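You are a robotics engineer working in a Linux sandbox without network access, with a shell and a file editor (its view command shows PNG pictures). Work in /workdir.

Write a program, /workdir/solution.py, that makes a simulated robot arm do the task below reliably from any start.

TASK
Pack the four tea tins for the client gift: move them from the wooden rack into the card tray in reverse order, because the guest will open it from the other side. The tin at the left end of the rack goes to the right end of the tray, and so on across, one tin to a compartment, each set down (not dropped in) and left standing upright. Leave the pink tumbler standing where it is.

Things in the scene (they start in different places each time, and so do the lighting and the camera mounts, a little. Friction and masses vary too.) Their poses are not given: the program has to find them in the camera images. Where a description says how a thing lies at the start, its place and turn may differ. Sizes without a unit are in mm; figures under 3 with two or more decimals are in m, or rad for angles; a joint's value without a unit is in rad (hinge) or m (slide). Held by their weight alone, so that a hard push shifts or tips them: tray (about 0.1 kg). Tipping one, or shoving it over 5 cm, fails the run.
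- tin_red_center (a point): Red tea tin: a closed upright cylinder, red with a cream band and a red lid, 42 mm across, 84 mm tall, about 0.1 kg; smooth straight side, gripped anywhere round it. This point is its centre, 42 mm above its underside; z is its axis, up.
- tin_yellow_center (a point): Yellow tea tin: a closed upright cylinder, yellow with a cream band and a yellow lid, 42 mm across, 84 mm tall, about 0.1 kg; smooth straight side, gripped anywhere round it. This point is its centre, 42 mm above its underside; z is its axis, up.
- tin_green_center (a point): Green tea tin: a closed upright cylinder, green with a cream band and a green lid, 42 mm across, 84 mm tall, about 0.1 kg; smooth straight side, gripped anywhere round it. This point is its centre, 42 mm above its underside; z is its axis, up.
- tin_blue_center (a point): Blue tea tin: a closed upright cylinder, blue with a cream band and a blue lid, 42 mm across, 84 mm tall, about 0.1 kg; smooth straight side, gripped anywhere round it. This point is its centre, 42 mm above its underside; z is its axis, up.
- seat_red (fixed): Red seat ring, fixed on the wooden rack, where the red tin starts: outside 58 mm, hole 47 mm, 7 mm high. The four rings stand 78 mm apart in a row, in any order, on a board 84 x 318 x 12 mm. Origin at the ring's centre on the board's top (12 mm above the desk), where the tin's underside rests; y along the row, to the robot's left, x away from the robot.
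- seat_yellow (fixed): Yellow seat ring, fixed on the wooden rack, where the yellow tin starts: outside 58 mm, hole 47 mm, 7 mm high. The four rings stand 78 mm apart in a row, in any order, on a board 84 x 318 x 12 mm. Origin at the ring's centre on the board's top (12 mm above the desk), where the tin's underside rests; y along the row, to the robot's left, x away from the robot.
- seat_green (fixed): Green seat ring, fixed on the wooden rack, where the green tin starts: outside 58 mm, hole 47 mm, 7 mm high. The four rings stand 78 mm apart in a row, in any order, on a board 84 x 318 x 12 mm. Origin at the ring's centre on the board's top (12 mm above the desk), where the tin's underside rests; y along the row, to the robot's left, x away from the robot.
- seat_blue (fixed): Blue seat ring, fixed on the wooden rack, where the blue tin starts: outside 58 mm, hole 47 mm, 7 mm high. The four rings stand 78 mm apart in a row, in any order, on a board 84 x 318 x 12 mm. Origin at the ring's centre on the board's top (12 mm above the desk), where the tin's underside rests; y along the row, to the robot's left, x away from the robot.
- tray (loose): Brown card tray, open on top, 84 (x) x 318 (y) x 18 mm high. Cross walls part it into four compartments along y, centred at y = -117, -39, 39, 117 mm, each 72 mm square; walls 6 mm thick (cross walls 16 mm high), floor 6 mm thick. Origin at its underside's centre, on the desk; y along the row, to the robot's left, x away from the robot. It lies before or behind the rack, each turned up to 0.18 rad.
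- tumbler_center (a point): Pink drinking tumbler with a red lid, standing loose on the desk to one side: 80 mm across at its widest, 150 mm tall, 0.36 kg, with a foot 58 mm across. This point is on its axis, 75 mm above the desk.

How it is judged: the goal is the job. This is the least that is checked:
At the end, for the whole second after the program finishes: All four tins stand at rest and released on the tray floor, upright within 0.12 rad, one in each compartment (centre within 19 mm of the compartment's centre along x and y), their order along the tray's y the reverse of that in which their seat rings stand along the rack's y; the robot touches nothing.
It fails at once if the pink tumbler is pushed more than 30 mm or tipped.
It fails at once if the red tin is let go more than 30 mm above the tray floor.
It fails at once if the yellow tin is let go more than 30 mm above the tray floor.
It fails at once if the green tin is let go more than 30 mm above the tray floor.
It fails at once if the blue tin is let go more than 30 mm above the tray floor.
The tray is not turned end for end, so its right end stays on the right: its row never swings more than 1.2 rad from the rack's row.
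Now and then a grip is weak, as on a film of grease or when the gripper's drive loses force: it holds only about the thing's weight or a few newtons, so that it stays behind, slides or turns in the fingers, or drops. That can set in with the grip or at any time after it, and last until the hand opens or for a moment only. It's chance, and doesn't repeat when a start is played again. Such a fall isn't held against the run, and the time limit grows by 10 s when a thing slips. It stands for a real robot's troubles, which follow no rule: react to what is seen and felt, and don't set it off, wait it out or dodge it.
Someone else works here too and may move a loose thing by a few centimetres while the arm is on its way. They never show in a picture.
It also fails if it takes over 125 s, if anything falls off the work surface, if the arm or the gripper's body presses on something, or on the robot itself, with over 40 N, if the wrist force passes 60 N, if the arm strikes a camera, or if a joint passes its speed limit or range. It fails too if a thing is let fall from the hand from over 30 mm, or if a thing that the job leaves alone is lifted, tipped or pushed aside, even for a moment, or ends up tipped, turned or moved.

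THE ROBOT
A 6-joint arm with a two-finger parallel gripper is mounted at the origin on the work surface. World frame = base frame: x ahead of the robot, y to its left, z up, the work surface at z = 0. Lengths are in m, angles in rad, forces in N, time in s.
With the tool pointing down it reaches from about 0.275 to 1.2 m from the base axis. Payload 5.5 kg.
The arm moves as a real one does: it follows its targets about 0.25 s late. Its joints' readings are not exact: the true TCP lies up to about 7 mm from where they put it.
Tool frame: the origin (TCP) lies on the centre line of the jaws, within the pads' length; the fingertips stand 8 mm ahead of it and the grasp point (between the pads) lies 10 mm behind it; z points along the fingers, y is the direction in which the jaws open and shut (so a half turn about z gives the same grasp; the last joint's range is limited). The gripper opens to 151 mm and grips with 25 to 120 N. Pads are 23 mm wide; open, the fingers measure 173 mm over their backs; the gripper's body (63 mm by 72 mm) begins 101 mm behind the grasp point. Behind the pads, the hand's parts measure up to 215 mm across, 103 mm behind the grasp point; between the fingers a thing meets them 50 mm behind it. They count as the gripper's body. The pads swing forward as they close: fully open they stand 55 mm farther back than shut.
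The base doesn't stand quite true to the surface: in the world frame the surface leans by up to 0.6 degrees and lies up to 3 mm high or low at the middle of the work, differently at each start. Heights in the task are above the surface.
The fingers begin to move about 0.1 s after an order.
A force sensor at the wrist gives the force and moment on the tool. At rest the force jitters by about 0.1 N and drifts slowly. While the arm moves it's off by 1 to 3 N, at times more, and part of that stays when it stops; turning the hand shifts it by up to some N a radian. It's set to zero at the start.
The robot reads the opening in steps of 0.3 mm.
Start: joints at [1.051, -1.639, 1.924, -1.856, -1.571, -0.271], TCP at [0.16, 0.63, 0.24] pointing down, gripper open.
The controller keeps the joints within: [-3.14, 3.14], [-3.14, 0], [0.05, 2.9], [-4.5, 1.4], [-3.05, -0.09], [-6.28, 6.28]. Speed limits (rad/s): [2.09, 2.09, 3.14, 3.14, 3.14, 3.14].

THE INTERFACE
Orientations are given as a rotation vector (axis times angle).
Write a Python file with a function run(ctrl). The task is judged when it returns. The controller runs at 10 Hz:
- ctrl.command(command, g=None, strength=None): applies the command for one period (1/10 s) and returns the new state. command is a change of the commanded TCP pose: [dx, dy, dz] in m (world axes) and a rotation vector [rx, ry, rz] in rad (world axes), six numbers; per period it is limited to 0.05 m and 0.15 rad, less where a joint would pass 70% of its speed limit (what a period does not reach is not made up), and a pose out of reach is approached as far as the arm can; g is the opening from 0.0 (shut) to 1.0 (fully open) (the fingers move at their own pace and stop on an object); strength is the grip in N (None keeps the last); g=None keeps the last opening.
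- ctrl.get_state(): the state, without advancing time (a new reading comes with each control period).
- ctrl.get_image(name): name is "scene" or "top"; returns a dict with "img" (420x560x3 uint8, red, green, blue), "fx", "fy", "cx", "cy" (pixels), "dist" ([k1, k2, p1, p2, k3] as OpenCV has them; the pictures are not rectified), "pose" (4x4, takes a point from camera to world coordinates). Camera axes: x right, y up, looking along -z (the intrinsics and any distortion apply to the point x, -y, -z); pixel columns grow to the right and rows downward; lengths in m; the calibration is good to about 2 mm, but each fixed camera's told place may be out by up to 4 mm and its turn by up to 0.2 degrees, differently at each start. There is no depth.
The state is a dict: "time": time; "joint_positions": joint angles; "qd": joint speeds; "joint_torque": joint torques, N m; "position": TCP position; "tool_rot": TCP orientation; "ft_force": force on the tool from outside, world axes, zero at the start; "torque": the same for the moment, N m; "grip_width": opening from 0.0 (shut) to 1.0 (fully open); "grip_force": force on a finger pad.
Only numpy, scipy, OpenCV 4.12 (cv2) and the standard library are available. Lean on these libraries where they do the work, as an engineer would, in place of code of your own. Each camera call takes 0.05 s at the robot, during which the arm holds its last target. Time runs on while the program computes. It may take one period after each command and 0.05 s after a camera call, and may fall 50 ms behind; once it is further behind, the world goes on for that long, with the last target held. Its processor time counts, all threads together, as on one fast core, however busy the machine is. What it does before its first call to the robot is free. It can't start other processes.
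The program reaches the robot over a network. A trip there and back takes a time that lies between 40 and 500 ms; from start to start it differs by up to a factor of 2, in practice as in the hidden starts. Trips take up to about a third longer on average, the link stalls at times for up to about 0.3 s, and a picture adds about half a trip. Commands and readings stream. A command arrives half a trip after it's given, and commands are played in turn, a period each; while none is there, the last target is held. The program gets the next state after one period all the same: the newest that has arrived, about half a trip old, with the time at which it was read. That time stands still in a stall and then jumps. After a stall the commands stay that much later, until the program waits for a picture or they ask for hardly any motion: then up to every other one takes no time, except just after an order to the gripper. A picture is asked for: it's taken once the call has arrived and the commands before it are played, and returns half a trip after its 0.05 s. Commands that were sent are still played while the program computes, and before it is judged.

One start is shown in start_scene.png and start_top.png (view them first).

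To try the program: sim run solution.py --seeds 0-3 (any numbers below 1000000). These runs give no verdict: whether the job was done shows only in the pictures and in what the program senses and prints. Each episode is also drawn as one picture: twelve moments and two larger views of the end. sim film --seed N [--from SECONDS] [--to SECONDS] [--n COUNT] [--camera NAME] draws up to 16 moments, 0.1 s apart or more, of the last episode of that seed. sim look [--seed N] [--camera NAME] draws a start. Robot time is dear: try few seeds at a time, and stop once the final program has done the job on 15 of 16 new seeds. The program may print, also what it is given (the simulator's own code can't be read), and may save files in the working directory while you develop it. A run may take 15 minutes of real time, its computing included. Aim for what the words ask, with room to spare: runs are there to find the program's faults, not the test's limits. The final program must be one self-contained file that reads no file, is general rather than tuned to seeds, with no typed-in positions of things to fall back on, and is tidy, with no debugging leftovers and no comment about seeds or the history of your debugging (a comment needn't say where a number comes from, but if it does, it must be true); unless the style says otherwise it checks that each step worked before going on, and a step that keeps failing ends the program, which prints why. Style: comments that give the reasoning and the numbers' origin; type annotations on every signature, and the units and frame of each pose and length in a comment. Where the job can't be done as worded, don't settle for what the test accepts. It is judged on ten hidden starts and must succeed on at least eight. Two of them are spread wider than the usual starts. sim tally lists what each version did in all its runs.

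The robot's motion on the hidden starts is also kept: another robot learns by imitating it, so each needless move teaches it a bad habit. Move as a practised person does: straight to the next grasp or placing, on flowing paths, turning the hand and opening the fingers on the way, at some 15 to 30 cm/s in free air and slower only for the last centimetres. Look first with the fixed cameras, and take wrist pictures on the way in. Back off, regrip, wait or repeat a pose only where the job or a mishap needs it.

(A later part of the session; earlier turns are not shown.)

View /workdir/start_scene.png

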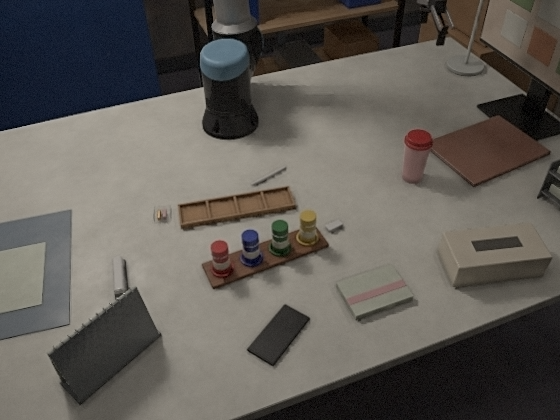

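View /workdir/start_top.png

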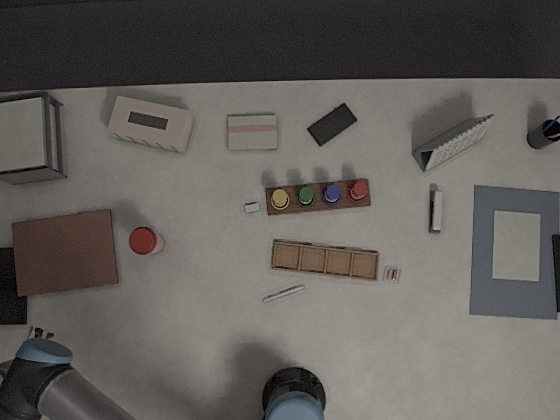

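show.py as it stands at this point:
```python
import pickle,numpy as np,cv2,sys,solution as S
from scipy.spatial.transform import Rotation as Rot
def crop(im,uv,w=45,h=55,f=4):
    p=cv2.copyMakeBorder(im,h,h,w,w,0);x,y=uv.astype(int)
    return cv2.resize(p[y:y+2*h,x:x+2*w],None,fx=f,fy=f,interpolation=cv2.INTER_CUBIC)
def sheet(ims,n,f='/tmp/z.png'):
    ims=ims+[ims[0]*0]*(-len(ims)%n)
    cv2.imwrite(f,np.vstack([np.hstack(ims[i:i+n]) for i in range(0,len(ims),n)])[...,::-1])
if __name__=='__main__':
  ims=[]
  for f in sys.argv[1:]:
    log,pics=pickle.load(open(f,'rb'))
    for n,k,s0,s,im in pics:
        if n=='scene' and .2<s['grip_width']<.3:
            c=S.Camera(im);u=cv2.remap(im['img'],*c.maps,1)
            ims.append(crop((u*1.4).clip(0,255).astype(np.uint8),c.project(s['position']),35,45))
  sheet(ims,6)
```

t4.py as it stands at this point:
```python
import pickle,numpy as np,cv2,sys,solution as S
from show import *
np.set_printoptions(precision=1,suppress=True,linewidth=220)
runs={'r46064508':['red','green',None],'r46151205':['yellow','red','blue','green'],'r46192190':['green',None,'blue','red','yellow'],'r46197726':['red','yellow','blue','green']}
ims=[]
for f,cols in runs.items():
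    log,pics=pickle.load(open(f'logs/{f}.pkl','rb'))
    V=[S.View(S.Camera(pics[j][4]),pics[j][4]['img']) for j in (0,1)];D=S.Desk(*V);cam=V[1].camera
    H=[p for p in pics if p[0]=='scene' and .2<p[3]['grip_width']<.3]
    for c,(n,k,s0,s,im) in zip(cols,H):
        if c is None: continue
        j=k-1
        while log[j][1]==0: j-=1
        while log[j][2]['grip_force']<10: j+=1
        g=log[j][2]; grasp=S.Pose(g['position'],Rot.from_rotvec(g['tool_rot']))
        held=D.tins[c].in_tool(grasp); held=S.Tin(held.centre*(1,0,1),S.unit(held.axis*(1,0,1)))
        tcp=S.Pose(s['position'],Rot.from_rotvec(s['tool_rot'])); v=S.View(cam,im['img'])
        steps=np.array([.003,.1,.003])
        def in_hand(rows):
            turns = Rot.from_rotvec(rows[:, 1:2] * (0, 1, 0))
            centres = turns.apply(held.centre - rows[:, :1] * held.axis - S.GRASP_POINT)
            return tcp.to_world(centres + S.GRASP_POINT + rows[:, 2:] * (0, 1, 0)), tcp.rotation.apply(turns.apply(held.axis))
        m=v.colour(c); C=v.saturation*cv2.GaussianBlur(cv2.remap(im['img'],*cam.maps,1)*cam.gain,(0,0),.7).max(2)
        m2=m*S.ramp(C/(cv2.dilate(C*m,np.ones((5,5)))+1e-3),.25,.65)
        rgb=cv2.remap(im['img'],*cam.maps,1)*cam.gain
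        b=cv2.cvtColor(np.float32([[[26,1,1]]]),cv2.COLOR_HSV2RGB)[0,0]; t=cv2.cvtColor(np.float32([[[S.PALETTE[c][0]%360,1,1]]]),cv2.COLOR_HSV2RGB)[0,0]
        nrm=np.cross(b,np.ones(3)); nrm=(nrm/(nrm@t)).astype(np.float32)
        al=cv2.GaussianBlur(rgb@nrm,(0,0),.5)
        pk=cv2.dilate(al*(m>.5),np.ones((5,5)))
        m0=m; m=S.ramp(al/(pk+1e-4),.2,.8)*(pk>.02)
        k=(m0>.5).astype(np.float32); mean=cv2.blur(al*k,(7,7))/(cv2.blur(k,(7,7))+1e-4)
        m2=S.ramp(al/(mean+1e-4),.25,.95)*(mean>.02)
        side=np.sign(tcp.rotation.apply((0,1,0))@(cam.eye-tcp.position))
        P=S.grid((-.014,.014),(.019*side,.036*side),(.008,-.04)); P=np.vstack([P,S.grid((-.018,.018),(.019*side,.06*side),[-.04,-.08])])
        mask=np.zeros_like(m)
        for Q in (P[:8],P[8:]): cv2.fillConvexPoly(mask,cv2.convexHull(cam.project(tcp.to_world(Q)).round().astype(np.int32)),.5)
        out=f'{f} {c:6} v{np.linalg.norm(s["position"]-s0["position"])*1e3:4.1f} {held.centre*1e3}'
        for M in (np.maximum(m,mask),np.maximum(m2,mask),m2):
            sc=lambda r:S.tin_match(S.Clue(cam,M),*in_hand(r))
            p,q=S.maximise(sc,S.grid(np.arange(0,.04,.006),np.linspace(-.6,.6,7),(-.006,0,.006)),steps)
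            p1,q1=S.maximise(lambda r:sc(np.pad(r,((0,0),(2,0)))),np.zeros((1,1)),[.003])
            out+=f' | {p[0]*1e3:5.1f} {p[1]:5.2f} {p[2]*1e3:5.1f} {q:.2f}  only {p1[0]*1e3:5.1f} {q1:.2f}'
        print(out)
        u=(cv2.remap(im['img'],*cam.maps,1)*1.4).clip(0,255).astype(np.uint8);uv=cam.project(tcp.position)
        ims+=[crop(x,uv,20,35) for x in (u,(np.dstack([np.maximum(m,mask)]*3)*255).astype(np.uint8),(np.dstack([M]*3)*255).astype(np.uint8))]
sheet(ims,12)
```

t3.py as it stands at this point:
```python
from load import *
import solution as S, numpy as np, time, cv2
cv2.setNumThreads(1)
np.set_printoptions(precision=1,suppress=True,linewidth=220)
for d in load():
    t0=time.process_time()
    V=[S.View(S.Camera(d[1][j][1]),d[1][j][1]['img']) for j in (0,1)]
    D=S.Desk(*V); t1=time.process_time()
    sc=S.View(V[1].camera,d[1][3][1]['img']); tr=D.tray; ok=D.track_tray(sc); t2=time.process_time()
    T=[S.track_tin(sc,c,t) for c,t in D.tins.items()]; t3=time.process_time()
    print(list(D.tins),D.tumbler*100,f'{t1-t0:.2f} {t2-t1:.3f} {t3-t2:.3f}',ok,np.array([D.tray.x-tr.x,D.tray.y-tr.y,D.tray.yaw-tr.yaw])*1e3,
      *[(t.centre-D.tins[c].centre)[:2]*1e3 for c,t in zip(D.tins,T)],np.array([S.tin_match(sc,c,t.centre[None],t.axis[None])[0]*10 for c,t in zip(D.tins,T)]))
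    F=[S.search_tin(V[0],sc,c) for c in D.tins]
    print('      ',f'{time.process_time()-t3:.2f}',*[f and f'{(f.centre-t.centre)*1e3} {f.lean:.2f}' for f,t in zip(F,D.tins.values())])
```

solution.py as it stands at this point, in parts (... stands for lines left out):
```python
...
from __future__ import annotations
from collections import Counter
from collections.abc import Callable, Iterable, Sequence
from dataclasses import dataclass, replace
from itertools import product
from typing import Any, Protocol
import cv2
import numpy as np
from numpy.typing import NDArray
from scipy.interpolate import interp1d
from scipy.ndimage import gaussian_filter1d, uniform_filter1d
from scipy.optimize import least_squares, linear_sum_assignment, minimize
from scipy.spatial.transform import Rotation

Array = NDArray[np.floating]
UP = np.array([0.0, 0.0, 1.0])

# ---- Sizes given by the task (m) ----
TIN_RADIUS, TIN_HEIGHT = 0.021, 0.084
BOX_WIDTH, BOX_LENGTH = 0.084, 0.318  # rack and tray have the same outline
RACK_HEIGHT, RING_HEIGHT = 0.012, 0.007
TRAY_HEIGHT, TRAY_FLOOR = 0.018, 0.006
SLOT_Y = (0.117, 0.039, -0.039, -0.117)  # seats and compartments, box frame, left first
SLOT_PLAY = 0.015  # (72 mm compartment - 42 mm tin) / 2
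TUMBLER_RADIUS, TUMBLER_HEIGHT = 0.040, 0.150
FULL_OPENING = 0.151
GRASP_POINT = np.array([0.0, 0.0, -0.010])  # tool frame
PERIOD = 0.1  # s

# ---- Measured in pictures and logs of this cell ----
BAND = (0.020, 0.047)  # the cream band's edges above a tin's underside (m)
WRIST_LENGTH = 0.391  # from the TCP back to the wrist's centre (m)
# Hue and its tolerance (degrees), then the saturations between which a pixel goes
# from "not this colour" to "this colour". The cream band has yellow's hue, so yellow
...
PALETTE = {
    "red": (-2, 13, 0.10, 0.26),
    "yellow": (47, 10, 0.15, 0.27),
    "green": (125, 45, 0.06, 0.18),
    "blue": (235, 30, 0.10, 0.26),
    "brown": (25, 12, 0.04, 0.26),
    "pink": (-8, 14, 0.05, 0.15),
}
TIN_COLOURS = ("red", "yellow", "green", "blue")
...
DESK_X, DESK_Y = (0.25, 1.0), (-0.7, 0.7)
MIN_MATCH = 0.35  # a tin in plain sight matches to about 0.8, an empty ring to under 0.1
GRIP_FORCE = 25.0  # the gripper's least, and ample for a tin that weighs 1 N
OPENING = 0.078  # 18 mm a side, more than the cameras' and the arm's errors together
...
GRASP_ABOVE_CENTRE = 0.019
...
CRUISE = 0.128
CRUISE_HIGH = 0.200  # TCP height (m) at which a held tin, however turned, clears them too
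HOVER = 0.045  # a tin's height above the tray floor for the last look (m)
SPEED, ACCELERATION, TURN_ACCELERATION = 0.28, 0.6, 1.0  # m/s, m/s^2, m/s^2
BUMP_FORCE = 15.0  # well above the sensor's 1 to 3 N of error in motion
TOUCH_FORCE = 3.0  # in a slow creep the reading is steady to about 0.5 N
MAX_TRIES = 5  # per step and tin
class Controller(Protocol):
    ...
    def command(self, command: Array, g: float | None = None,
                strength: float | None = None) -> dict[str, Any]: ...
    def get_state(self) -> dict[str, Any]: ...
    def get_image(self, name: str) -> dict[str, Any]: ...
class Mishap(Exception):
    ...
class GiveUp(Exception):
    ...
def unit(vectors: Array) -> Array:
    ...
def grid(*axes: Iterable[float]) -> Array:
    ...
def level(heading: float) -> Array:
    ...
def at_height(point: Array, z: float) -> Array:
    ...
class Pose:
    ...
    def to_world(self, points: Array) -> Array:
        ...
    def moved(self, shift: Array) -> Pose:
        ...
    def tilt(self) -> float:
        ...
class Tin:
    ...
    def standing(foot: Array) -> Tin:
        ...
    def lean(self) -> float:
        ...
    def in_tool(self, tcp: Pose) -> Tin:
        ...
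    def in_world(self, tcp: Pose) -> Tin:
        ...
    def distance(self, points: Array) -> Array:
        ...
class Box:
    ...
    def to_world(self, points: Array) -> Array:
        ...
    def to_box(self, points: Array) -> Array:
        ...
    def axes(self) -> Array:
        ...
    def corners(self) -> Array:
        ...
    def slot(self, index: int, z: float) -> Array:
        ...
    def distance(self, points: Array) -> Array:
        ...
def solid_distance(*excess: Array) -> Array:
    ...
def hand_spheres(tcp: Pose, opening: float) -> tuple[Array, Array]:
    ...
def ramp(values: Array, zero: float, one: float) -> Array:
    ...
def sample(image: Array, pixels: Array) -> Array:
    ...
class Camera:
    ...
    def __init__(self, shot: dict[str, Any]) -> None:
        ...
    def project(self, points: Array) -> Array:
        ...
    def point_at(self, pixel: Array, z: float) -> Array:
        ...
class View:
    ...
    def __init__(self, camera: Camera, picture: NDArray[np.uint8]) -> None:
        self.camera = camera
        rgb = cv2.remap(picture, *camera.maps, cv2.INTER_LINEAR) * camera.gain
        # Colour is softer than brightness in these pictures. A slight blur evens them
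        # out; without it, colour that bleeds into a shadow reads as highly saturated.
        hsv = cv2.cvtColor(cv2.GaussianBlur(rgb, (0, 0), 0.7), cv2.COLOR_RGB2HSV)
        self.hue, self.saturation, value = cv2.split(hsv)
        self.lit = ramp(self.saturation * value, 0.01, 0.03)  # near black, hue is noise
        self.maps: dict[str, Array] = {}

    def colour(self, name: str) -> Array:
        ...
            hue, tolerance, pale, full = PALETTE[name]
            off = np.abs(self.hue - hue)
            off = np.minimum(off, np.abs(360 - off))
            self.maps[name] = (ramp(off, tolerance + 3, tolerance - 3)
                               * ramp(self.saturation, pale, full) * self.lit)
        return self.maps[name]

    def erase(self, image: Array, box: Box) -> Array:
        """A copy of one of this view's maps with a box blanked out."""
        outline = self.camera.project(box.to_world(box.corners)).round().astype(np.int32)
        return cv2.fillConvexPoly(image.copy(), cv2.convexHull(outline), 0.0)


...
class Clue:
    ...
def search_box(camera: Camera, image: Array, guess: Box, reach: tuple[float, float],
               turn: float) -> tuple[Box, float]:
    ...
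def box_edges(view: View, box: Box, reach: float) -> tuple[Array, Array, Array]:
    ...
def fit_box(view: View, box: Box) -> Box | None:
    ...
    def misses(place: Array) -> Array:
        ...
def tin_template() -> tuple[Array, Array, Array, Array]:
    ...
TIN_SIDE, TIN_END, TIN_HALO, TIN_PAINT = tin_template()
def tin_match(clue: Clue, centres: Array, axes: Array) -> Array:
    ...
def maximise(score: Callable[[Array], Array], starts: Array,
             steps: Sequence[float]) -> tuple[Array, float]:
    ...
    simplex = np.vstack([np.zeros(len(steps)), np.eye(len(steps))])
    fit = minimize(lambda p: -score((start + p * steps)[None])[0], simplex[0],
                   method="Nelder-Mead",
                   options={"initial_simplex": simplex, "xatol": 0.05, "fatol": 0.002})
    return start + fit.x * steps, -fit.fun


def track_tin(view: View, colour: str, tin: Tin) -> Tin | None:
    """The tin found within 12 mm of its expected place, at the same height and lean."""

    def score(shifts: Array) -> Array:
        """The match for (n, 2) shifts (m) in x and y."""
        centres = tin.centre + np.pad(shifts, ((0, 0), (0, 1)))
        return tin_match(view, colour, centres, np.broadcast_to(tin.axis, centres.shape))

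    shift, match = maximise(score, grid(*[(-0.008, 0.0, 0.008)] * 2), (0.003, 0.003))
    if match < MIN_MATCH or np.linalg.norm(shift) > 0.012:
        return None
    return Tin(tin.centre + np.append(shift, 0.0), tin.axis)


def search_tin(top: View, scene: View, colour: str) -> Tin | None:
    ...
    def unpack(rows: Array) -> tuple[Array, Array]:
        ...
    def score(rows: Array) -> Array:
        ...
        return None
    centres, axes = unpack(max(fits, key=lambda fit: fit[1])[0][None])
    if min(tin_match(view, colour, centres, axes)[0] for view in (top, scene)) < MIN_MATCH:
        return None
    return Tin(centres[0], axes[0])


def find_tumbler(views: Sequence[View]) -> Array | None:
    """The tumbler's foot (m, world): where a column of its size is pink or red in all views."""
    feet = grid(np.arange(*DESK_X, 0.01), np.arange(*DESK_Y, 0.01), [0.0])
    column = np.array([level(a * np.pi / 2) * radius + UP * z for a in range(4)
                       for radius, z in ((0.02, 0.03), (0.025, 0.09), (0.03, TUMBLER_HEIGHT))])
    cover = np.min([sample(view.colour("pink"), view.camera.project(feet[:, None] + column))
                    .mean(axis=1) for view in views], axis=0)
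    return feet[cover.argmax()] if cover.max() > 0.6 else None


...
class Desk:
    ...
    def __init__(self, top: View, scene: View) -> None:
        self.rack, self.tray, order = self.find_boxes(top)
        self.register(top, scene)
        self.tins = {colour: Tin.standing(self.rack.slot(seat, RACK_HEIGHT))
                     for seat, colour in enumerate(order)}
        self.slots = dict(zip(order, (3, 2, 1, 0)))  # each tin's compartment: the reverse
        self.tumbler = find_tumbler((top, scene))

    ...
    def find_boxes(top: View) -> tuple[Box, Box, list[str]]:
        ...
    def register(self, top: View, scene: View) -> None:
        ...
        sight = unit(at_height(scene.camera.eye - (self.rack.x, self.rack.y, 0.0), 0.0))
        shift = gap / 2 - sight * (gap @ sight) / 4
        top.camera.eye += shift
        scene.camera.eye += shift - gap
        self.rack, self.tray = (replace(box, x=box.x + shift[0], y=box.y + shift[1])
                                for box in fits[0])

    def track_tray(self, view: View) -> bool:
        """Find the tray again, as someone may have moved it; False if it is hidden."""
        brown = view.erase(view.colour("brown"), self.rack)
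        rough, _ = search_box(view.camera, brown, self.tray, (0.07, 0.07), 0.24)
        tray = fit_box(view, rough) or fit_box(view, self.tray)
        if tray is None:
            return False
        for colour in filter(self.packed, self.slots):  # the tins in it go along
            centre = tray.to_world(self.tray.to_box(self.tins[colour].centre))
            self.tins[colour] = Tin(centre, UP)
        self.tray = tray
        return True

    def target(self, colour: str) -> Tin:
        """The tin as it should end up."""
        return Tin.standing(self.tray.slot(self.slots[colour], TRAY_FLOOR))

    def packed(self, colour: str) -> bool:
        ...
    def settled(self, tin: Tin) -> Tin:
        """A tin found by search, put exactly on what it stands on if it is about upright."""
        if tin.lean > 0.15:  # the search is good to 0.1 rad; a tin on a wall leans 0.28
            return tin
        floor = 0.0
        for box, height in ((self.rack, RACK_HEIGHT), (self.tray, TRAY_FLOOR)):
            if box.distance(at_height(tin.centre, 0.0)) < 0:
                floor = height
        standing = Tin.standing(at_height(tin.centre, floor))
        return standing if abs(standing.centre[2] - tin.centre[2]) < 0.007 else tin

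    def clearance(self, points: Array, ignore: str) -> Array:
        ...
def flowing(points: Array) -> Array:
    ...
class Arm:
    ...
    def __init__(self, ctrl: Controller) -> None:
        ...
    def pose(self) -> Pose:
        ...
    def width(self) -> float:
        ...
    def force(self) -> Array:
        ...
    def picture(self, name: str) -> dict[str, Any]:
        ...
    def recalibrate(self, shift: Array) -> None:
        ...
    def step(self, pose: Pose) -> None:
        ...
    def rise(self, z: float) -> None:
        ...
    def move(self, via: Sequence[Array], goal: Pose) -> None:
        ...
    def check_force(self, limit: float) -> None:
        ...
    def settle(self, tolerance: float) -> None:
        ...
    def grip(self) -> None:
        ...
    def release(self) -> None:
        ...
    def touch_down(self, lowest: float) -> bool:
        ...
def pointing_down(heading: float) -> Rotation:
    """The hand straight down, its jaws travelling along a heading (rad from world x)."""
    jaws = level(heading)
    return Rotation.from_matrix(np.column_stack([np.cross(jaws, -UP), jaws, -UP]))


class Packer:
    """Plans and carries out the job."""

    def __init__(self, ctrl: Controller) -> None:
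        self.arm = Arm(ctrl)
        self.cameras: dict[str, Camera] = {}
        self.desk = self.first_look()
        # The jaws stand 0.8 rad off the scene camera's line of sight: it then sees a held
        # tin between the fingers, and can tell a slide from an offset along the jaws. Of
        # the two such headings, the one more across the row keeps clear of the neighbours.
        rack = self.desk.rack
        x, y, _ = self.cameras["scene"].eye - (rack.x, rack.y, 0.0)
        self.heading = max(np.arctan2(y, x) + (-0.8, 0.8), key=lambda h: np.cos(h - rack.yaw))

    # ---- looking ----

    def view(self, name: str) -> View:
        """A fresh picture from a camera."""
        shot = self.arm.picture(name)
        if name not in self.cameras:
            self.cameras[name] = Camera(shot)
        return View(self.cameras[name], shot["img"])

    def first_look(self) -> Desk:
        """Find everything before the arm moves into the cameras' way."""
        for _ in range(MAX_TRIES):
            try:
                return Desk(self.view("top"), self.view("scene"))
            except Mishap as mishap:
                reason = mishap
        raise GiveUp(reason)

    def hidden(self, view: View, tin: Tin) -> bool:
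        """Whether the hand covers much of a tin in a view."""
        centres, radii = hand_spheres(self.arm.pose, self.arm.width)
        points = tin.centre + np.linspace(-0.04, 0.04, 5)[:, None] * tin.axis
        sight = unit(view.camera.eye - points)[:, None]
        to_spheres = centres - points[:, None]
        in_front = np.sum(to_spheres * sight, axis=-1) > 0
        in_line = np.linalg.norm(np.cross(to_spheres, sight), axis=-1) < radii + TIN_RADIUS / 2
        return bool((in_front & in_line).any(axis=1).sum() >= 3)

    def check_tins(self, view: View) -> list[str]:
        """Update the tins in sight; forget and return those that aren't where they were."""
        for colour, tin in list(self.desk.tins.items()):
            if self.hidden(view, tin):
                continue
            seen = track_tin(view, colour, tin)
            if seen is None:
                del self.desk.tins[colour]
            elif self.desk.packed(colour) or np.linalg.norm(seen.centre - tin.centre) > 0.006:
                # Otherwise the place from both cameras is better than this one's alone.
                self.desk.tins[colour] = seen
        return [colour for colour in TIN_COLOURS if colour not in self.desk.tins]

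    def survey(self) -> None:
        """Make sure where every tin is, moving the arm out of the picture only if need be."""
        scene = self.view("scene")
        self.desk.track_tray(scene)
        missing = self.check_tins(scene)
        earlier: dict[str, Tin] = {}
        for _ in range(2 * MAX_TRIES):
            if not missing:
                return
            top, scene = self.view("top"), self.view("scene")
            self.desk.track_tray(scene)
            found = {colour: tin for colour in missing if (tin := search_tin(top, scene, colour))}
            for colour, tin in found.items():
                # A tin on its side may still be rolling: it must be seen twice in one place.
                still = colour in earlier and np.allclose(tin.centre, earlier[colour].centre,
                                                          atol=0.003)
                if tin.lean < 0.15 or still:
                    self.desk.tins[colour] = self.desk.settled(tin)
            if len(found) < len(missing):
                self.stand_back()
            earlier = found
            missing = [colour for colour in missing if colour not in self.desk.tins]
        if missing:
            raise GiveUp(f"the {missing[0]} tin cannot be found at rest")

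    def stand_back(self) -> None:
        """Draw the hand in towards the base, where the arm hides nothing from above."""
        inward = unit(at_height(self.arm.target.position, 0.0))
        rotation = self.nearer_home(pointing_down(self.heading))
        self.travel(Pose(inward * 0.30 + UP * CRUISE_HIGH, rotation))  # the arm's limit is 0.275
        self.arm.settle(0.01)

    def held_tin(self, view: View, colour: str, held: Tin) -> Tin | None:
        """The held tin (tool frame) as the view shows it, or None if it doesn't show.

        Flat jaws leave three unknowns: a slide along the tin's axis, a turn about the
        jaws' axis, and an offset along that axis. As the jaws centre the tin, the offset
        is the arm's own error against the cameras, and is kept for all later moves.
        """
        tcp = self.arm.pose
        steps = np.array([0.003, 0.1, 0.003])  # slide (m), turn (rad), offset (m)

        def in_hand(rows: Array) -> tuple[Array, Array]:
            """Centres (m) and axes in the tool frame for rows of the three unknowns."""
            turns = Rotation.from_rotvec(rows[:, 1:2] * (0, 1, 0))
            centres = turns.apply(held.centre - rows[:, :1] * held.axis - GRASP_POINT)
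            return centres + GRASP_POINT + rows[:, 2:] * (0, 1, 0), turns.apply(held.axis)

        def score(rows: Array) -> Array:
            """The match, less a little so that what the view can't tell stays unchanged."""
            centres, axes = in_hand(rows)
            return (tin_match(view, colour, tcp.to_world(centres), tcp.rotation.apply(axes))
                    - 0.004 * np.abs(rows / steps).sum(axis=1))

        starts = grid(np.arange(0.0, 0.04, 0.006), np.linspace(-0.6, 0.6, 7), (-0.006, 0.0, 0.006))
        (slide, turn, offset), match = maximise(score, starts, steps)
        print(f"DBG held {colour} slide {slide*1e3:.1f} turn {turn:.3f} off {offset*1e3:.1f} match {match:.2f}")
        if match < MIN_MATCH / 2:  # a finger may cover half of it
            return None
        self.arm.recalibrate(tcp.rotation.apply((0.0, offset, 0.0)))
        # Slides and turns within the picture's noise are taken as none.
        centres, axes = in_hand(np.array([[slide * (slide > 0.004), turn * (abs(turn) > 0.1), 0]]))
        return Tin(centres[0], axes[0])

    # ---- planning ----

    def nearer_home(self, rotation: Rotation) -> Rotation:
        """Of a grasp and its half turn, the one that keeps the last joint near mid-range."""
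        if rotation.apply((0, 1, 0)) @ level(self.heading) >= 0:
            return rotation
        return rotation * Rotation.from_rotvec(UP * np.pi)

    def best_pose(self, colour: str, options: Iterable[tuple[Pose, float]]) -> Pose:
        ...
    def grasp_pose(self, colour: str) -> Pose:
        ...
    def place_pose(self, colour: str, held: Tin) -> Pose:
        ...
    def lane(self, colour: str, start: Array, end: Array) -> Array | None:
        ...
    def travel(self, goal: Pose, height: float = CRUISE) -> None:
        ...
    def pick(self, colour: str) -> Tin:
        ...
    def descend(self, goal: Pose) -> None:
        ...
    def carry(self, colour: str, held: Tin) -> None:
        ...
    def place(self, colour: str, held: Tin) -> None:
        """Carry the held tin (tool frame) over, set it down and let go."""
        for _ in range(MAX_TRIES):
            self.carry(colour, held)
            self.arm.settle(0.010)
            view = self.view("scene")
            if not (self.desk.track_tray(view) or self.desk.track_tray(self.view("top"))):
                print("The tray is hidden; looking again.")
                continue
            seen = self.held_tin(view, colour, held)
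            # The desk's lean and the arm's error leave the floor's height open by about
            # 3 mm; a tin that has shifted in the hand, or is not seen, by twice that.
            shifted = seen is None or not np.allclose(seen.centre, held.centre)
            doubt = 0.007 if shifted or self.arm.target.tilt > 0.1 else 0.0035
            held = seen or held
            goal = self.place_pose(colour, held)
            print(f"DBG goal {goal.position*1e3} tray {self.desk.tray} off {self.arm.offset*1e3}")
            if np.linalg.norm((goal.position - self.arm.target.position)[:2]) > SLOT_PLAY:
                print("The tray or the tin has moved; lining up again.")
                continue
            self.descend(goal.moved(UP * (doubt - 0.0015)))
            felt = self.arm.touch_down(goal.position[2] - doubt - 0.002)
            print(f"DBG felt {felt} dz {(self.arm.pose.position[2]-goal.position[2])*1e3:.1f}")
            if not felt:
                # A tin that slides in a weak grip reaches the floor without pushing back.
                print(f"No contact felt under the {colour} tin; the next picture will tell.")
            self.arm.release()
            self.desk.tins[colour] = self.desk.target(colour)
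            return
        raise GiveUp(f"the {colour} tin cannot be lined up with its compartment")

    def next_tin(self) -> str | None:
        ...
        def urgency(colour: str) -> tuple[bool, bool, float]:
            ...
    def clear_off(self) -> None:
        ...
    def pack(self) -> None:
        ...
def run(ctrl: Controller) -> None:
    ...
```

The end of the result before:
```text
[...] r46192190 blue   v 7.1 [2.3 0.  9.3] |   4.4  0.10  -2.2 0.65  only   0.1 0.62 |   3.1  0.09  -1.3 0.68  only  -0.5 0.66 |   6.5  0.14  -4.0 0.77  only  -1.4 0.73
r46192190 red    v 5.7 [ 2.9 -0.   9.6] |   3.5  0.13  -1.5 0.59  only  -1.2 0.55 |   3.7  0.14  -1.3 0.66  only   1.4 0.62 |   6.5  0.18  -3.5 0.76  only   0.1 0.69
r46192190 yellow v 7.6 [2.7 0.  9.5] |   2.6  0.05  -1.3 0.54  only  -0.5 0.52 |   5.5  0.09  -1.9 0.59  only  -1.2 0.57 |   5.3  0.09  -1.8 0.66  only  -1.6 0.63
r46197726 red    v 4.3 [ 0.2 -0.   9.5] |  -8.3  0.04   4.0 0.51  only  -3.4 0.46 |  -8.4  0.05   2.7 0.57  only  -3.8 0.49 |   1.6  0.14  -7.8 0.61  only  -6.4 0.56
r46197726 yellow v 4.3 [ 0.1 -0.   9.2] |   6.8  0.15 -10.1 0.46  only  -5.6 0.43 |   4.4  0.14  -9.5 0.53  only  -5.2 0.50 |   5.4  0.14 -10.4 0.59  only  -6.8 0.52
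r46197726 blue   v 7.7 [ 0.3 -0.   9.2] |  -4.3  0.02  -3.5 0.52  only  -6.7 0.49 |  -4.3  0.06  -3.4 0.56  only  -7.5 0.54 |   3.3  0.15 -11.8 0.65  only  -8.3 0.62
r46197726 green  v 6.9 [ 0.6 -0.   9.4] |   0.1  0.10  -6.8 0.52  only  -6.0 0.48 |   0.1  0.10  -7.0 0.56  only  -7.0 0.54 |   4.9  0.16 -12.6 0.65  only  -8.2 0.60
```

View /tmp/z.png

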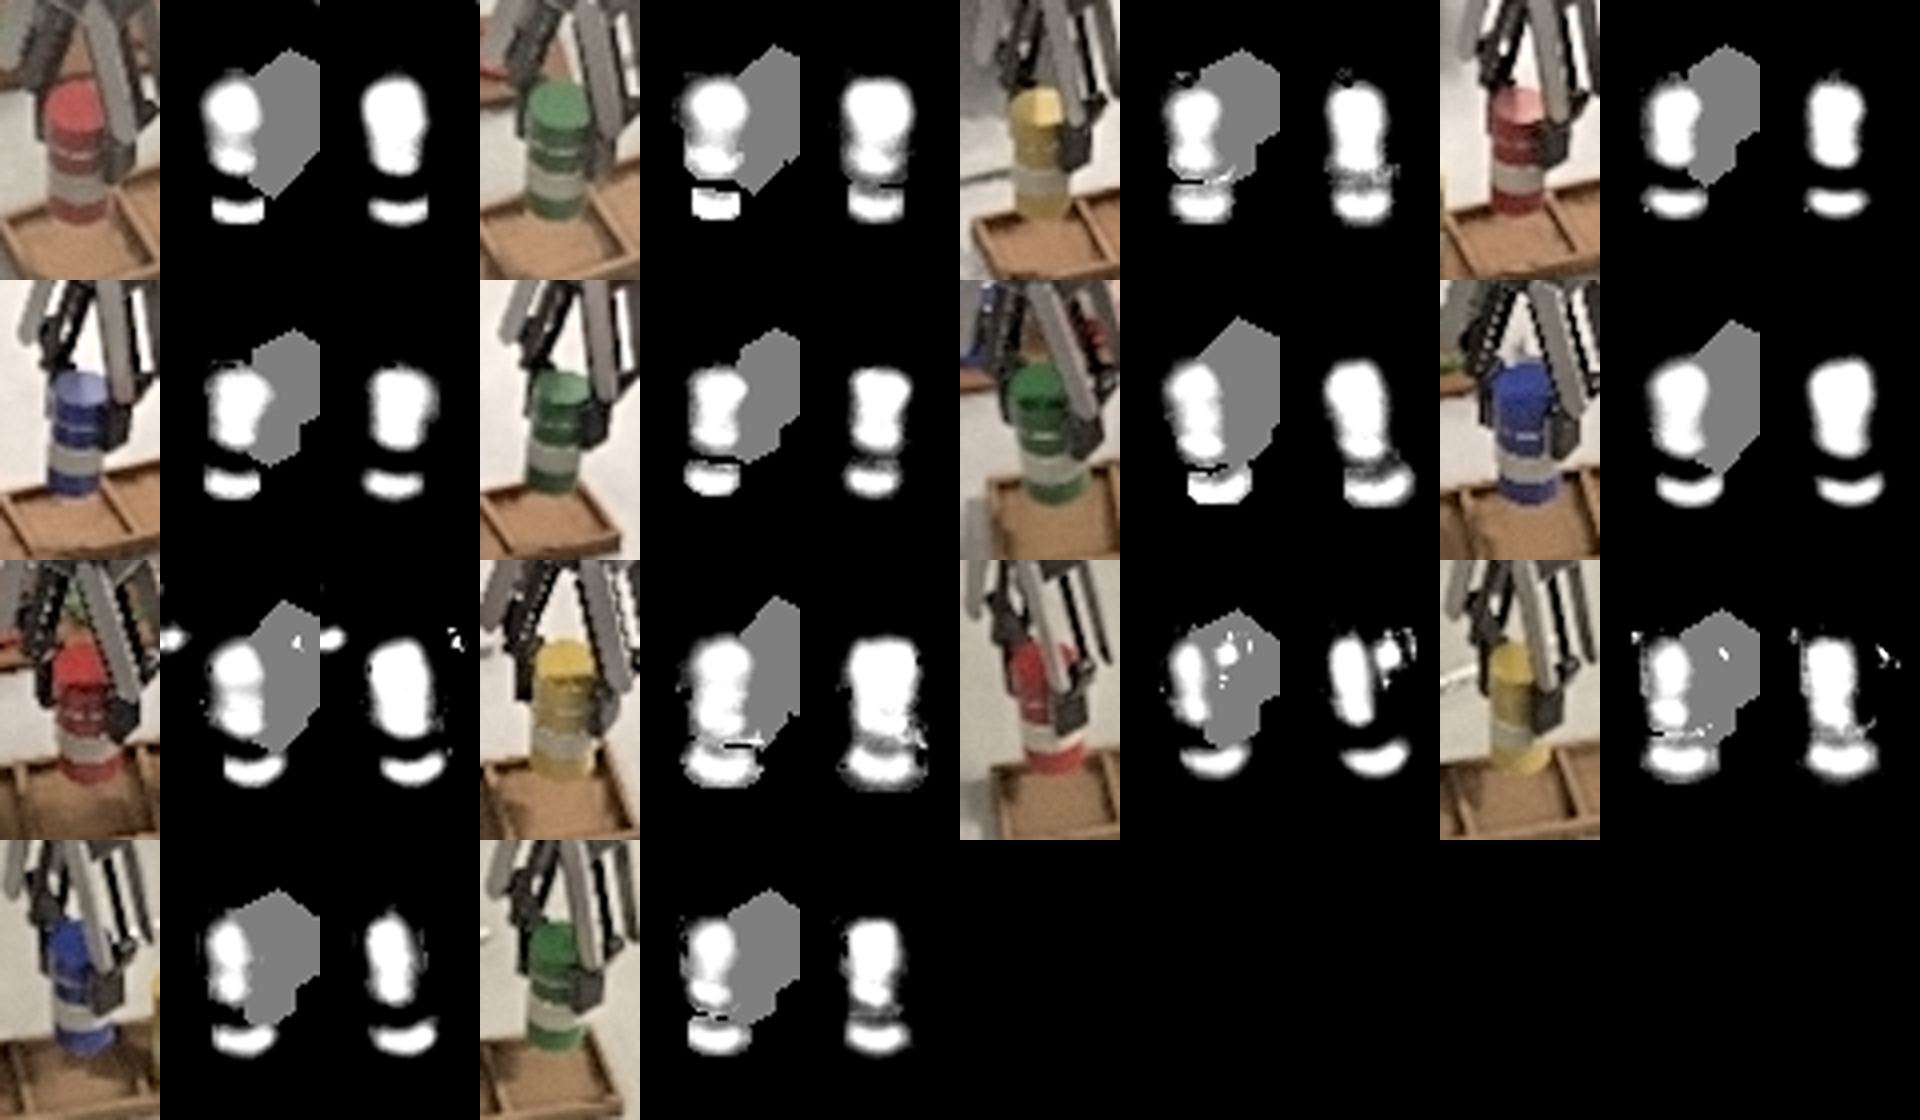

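```bash
cd /workdir; cat > ed.py <<'E'
class Ed:
    def __init__(s): s.s=open('/workdir/solution.py').read()
    def rep(s,a,b,n=1):
        assert s.s.count(a)==n,(a,s.s.count(a)); s.s=s.s.replace(a,b)
    def between(s,a,b,new):
        assert s.s.count(a)==1,(a,s.s.count(a)); i=s.s.index(a); j=s.s.index(b,i); s.s=s.s[:i]+new+s.s[j:]
    def save(s): open('/workdir/solution.py','w').write(s.s)
E
python3 - <<'E'
from ed import Ed
e=Ed()
e.rep('''        rgb = cv2.remap(picture, *camera.maps, cv2.INTER_LINEAR) * camera.gain
''','''        rgb = cv2.remap(picture, *camera.maps, cv2.INTER_LINEAR).astype(np.float32)
''')
e.rep('''        hsv = cv2.cvtColor(cv2.GaussianBlur(rgb, (0, 0), 0.7), cv2.COLOR_RGB2HSV)
        self.hue, self.saturation, value = cv2.split(hsv)
''','''        self.rgb = cv2.GaussianBlur(cv2.transform(rgb, np.diag(camera.gain)), (0, 0), 0.6)
        self.hue, self.saturation, value = cv2.split(cv2.cvtColor(self.rgb, cv2.COLOR_RGB2HSV))
''')
e.rep('''    def erase(self''','''    def silhouette(self, name: str) -> Array:
        """A tin colour's map with its edges in the right place.

        A threshold on hue shrinks a tin against brown and swells it against black. The
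        part of the colour that is neither grey nor brown mixes linearly with both, so
        the edge lies where that falls to about half of its level inside the tin.
        """
        brown, pure = cv2.cvtColor(np.float32([[(PALETTE[key][0] % 360, 1, 1) for key in
                                                ("brown", name)]]), cv2.COLOR_HSV2RGB)[0]
        direction = np.cross(brown, np.ones(3))
        amount = cv2.transform(self.rgb, direction[None] / (direction @ pure))
        core = self.colour(name).round()
        inside = cv2.blur(amount * core, (7, 7)) / (cv2.blur(core, (7, 7)) + 1e-4)
        return ramp(amount / np.maximum(inside, 0.02), 0.25, 0.95) * cv2.dilate(core, None)

    def erase(self''')
e.between('def track_tin(','def find_tumbler','''def track_tin(clue: Clue, tin: Tin) -> Tin | None:
    """The tin found within 12 mm of its expected place, at the same height and lean."""

    def score(shifts: Array) -> Array:
        """The match for (n, 2) shifts (m) in x and y."""
        centres = tin.centre + np.pad(shifts, ((0, 0), (0, 1)))
        return tin_match(clue, centres, np.broadcast_to(tin.axis, centres.shape))

    shift, match = maximise(score, grid(*[(-0.008, 0.0, 0.008)] * 2), (0.003, 0.003))
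    if match < MIN_MATCH or np.linalg.norm(shift) > 0.012:
        return None
    return Tin(tin.centre + np.append(shift, 0.0), tin.axis)


def search_tin(top: Clue, scene: Clue) -> Tin | None:
    """The tin wherever and however it rests, if both cameras see it."""

    def unpack(rows: Array) -> tuple[Array, Array]:
        """Centres (m) and axes from rows of x, y, z and, if not upright, heading and lean."""
        heading, lean = rows[:, 3:].T if rows.shape[1] > 3 else np.zeros((2, len(rows)))
        return rows[:, :3], np.column_stack([np.sin(lean) * np.cos(heading),
                                             np.sin(lean) * np.sin(heading), np.cos(lean)])

    def score(rows: Array) -> Array:
        """The match over both views. Freeing the axis gains up to 0.06 on noise alone."""
        both = tin_match(top, *unpack(rows)) + tin_match(scene, *unpack(rows))
        return both / 2 - 0.06 * (rows.shape[1] > 3)

    # An opening of 5 px wipes out specks and the seat ring, which is 2 px wide from above.
    solid = cv2.morphologyEx((top.image > 0.6).astype(np.uint8), cv2.MORPH_OPEN,
                             cv2.getStructuringElement(cv2.MORPH_ELLIPSE, (5, 5)))
    _, _, stats, blobs = cv2.connectedComponentsWithStats(solid)
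    headings = np.arange(12) * np.pi / 6
    near, far = np.linspace(-0.012, 0.012, 5), np.linspace(-0.03, 0.03, 7)
    # Starting poses about a blob, each with the height (m) of the part that the blob shows.
    families = ((grid(near, near, (0.042, 0.054)), 0.085),  # upright
                (grid(near, near, [0.052], headings[::2], [0.35]), 0.085),  # propped on an edge
                (grid(near, near, (0.042, 0.054), [0.0], [np.pi - 0.1]), 0.085),  # on its lid
                (grid(far, far, (0.021, 0.036), headings, [np.pi / 2]), 0.035))  # on its side
    fits = []
    for blob in blobs[1:][stats[1:, cv2.CC_STAT_AREA] < 600]:  # a tin covers at most 450 px
        for starts, height in families:
            size = starts.shape[1]
            starts = starts + np.pad(top.camera.point_at(blob, height)[:2], (0, size - 2))
            if score(starts).max() > MIN_MATCH / 2:
                fits.append(maximise(score, starts, (0.004, 0.004, 0.004, 0.2, 0.15)[:size]))
    if not fits:
        return None
    centres, axes = unpack(max(fits, key=lambda fit: fit[1])[0][None])
    if min(tin_match(clue, centres, axes)[0] for clue in (top, scene)) < MIN_MATCH:
        return None
    return Tin(centres[0], axes[0])


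''')
e.rep('''        self.slots = dict(zip(order, (3, 2, 1, 0)))  # each tin's compartment: the reverse
''','''        self.seats = {colour: seat for seat, colour in enumerate(order)}
''')
e.rep("self.tray.slot(self.slots[colour], TRAY_FLOOR)","self.tray.slot(3 - self.seats[colour], TRAY_FLOOR)")
e.rep('"""The tin as it should end up."""','"""The tin as it should end up: as far from the right end as its seat is from the left."""')
e.rep("filter(self.packed, self.slots)","filter(self.packed, TIN_COLOURS)")
e.rep('''    def track_tray(self''','''    def clue(self, view: View, colour: str) -> Clue:
        """What a view shows of a tin. Its seat ring has the same colour and proves nothing."""
        ring = np.array([level(a) for a in np.linspace(0, 2 * np.pi, 24)]) * RING_RADIUS
        ring += self.rack.slot(self.seats[colour], RACK_HEIGHT + RING_HEIGHT / 2)
        image = view.silhouette(colour)
        ceiling = cv2.polylines(np.ones_like(image),
                                [view.camera.project(ring).round().astype(np.int32)], True, 0.5, 3)
        return Clue(view.camera, np.minimum(image, ceiling))

    def track_tray(self''')
e.rep("RACK_HEIGHT, RING_HEIGHT = 0.012, 0.007","RACK_HEIGHT = 0.012\nRING_RADIUS, RING_HEIGHT = 0.026, 0.007  # midway between a ring's hole and its outside")
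e.rep('''        """A tin found by search, put exactly on what it stands on if it is about upright."""
        if tin.lean > 0.15:  # the search is good to 0.1 rad; a tin on a wall leans 0.28
''','''        """A tin found by search, put exactly on what it stands on if it is upright."""
        if tin.lean > 0:
''')
e.rep("seen = track_tin(view, colour, tin)","seen = track_tin(self.desk.clue(view, colour), tin)")
e.rep('''            found = {colour: tin for colour in missing if (tin := search_tin(top, scene, colour))}
''','''            found = {colour: tin for colour in missing if (tin := search_tin(
                self.desk.clue(top, colour), self.desk.clue(scene, colour)))}
''')
e.rep("if tin.lean < 0.15 or still","if tin.lean == 0 or still")
e.between('''        tcp = self.arm.pose
        steps =''','    # ---- planning','''        tcp, clue = self.arm.pose, self.desk.clue(view, colour)

        def in_hand(rows: Array) -> tuple[Array, Array]:
            """Centres (m) and axes in the tool frame for rows of offset, slide (m) and turn."""
            offset, slide, turn = np.pad(rows, ((0, 0), (0, 3 - rows.shape[1]))).T[..., None]
            turns = Rotation.from_rotvec(turn * JAWS)
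            centres = turns.apply(held.centre - slide * held.axis - GRASP_POINT)
            return centres + GRASP_POINT + offset * JAWS, turns.apply(held.axis)

        def score(rows: Array) -> Array:
            """The match, less a little so that an offset the view can't tell stays zero."""
            centres, axes = in_hand(rows)
            return (tin_match(clue, tcp.to_world(centres), tcp.rotation.apply(axes))
                    - 0.01 * (rows[:, 0] / 0.006)**2)

        (offset,), match = maximise(score, grid((-0.006, 0.0, 0.006)), (0.003,))
        starts = grid([0.0], np.arange(0.0, 0.04, 0.005), np.linspace(-0.75, 0.75, 11))
        shifted, shifted_match = maximise(score, starts, (0.003, 0.003, 0.1))
        print(f"DBG held {colour} off {offset*1e3:.1f} match {match:.2f} free {shifted*(1e3,1e3,100)} {shifted_match:.2f}")
        # With a finger over one side, freeing the tin gains up to 0.08 though it hasn't moved.
        if shifted_match > max(match + 0.12, MIN_MATCH):
            print(f"The {colour} tin has shifted in the fingers.")
            centres, axes = in_hand(shifted[None])
            return Tin(centres[0], axes[0])
        if match < MIN_MATCH:
            return None
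        self.arm.recalibrate(tcp.rotation.apply(offset * JAWS))
        return held

''')
e.rep("GRASP_POINT = np.array([0.0, 0.0, -0.010])  # tool frame","GRASP_POINT = np.array([0.0, 0.0, -0.010])  # tool frame\nJAWS = np.array([0.0, 1.0, 0.0])  # the jaws' direction of travel, tool frame")
e.rep("rotation.apply((0, 1, 0)) @ level","rotation.apply(JAWS) @ level")
e.rep("shifted = seen is None or not np.allclose(seen.centre, held.centre)\n            doubt = 0.007 if shifted or self.arm.target.tilt > 0.1 else 0.0035","if seen is not held or self.arm.target.tilt > 0.1:\n                doubt = 0.007")
e.rep('''set it down and let go."""
''','''set it down and let go."""
        doubt = 0.0035
''')
e.save()
E
sed -i 's/S.track_tin(sc,c,t)/S.track_tin(D.clue(sc,c),t)/; s/S.tin_match(sc,c,/S.tin_match(D.clue(sc,c),/; s/S.search_tin(V\[0\],sc,c)/S.search_tin(D.clue(V[0],c),D.clue(sc,c))/' t3.py; python3 t3.py
cat > t5.py <<'E'
import pickle,numpy as np,cv2,sys,solution as S
from show import *
ims=[]
for f,t in (('r46064508',20.3),('r46064508',34.2),('r46151205',30.5),('r46192190',14.6)):
    log,pics=pickle.load(open(f'logs/{f}.pkl','rb'))
    p=min(pics,key=lambda p:abs(p[3]['time']-t)); ims.append(cv2.resize(p[4]['img'][100:310,180:400],None,fx=2,fy=2))
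    p=min([p for p in pics if p[0]=='top'],key=lambda p:abs(p[3]['time']-t)); ims.append(cv2.resize(p[4]['img'][100:310,160:380],None,fx=2,fy=2))
sheet(ims,4)
E
python3 t5.py
```

View /tmp/z.png

```text
['red', 'green', 'yellow', 'blue'] [45. 46.  0.] 0.11 0.012 0.034 True [1.5 0.7 9.1] [-1.   1.9] [-1.8 -2. ] [-0.8 -0.5] [ 0.7 -3.8] [7.1 7.1 6.2 7. ]
       0.82 [ 3.1 -2.   3.5] 0.00 [-6.8  2.9 -4.4] 0.00 [-5.7 -1.4  1.2] 0.00 [-4.8 -2.8 -5.3] 0.00
['yellow', 'red', 'blue', 'green'] [43. 41.  0.] 0.10 0.013 0.029 True [-0.1  0.3  2. ] [-3.  -0.1] [-1.7  0.9] [-0.1 -1. ] [0.9 0.6] [6.  6.  6.8 6.5]
       0.58 [-6.2 -0.5 -3. ] 0.00 [-9.3  1.9 -7.7] 0.00 [ -9.4   3.7 -10.2] 0.00 [-11.6   4.3 -13.6] 0.00
['green', 'red', 'blue', 'yellow'] [ 51. -45.   0.] 0.10 0.012 0.031 True [-0.  -0.1  9.8] [-1.  -0.4] [-0.9  1.3] [ 0.5 -0.9] [-3.4  0.6] [7.  7.1 7.3 5.9]
       0.62 [-3.8 -0.1 -2.5] 0.00 [-8.8  2.4 -7.6] 0.00 [-3.7  0.5 -5. ] 0.00 [-6.1  1.4 -3.4] 0.00
['green', 'blue', 'yellow', 'red'] [45. 46.  0.] 0.09 0.011 0.030 True [-0.2 -0.  14.9] [-4.3  0.1] [-2.3  0.8] [-4.8  2.6] [-0.   1.9] [6.6 7.  5.5 6.7]
       0.63 [-5.9  0.9 -2. ] 0.00 [-6.9  3.3 -5.6] 0.00 [-23.6   8.8  -0.7] 0.76 [-13.1   8.1 -12.6] 0.00
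['red', 'blue', 'yellow', 'green'] [55. 41.  0.] 0.10 0.012 0.034 True [ 2.9 -0.2  5.9] [-4.5  3.3] [-2.4  0.1] [-5.7  2.6] [-4.8  1.5] [6.8 7.2 5.9 6.8]
       0.80 [-5.4  4.1 -1.2] 0.00 [-12.1   3.8 -11.1] 0.00 [-23.2   8.9   6.2] 0.75 [-15.3   7.7 -13.5] 0.00
['blue', 'green', 'yellow', 'red'] [51. 43.  0.] 0.09 0.011 0.031 True [ 1.6 -0.2  1.5] [-3.6 -0. ] [-3.7  1. ] [-0.5  0.4] [-0.7 -0.5] [7.5 7.5 5.7 7.6]
       0.60 [-7.5  1.5 -3.9] 0.00 [-6.3  1.3 -2.5] 0.00 [-9.7  4.1 -8.7] 0.00 [-4.5 -1.8 -2.4] 0.00
['yellow', 'blue', 'red', 'green'] [51. 42.  0.] 0.09 0.010 0.032 True [ 2.  -0.   7.4] [-3.  0.] [-0.6 -1.7] [-4.1  2.2] [-2.6 -2.3] [6.7 7.  7.1 6.7]
       0.66 [-6.2  0.5 -4.3] 0.00 [-11.6   3.5 -12.4] 0.00 [-12.6   5.6 -10.4] 0.00 [-11.3   2.2 -10.9] 0.00
['red', 'yellow', 'blue', 'green'] [ 44. -46.   0.] 0.09 0.011 0.027 True [ 1.1 -0.1  3.8] [-0.3  2.7] [-2.5  1.7] [-0.7  0.7] [-2.  -0.6] [7.3 6.5 7.4 6.7]
       0.58 [ 3.9 -4.1  6.3] 0.00 [-3.6  1.8 -1.5] 0.00 [-7.2  3.  -7. ] 0.00 [-5.3 -0.4 -3.1] 0.00
['red', 'yellow', 'green', 'blue'] [46. 47.  0.] 0.10 0.012 0.031 True [ 0.6 -0.8 -1.6] [ 1.3 -1.1] [ 0.4 -2.2] [-1.4 -0.5] [0.7 0.6] [6.8 6.1 7.  7.1]
       1.57 [ 0.7 -2.6  0.2] 0.00 [-5.1  0.3 -5.3] 0.00 [-4.   2.1 -3.4] 0.00 [-11.3   3.4 -11.8] 0.00
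['red', 'green', 'blue', 'yellow'] [ 47. -48.   0.] 0.10 0.013 0.031 True [ 0.6 -0.1  2.1] [-2.2  0.1] [-1.7 -0.9] [-4.6  1.6] [-3.3  0.3] [6.6 6.9 6.7 6. ]
       1.39 [ 2.9 -1.8  3. ] 0.00 [-3.6  0.4 -2.4] 0.00 [-14.    3.8 -12.4] 0.00 [-16.2   6.7 -14. ] 0.00
['blue', 'yellow', 'red', 'green'] [ 49. -46.   0.] 0.10 0.012 0.032 True [ 1.4 -0.5  8.1] [-5.   1.8] [-1.4 -0.4] [-0.6 -0.5] [-1.7  0.7] [6.9 6.4 6.9 6.9]
       0.90 [-6.9  2.2 -2. ] 0.00 [-3.9  0.7 -2.4] 0.00 [-2.3  1.8 -2.7] 0.00 [-1.8  0.4 -0.1] 0.00
['blue', 'red', 'green', 'yellow'] [ 45. -42.   0.] 0.09 0.011 0.030 True [-0.  -0.3 -0.3] [-0.6  1.6] [-1.3  2.9] [-4.9  0.1] [-1.   0.1] [7.  6.9 6.8 6.1]
       0.83 [-5.5  2.8 -4.6] 0.00 [-5.9  4.1 -4.2] 0.00 [-4.6  3.2 -1. ] 0.00 [-7.5  0.  -5.7] 0.00
['red', 'yellow', 'green', 'blue'] [49. 46.  0.] 0.09 0.013 0.032 True [1.  0.  0.6] [-2.4 -0.2] [-5.7  3.3] [-0.6 -1.7] [-0.7  2. ] [7.3 6.4 6.5 7. ]
       0.67 [ 3.4 -5.   6.7] 0.00 [-6.1  0.1  1.3] 0.00 [-0.2 -0.7 -0.1] 0.00 [-9.4  3.6 -9. ] 0.00
['red', 'yellow', 'green', 'blue'] [45. 41.  0.] 0.09 0.013 0.035 True [ 2.7 -0.3 -6. ] [-4.3 -0.3] [-0.7  1. ] [-5.  -0.2] [-5.2  0.8] [6.6 6.5 6.8 7. ]
       0.92 [-11.5   3.2  -8.3] 0.00 [-4.   2.1 -3.4] 0.00 [-4.3 -1.8  1.1] 0.00 [-13.8   4.5 -10.3] 0.00
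['red', 'green', 'yellow', 'blue'] [ 48. -46.   0.] 0.11 0.012 0.035 True [ 3.1 -1.2 -2.1] [-3.9  1.4] [-2.4  2.8] [-5.3  2.6] [ 0.1 -1.2] [7.  6.8 6.2 7.1]
       0.70 [-15.1   6.1 -12.9] 0.00 [-4.1  4.  -1.1] 0.00 [-15.6   4.1 -11.6] 0.00 [-20.8   2.9   8.1] 0.73
['green', 'red', 'blue', 'yellow'] [ 53. -40.   0.] 0.10 0.012 0.034 True [ 1.6 -1.2  6.8] [-1.6 -0.8] [-3.8 -0.4] [-1.8  0.2] [-0.3 -2.6] [6.5 7.1 7.2 6. ]
       0.72 [-3.2 -2.5  1. ] 0.00 [-6.   1.4 -2.5] 0.00 [-5.5  1.9 -3.7] 0.00 [-1.1 -3.9 -0.3] 0.00
```

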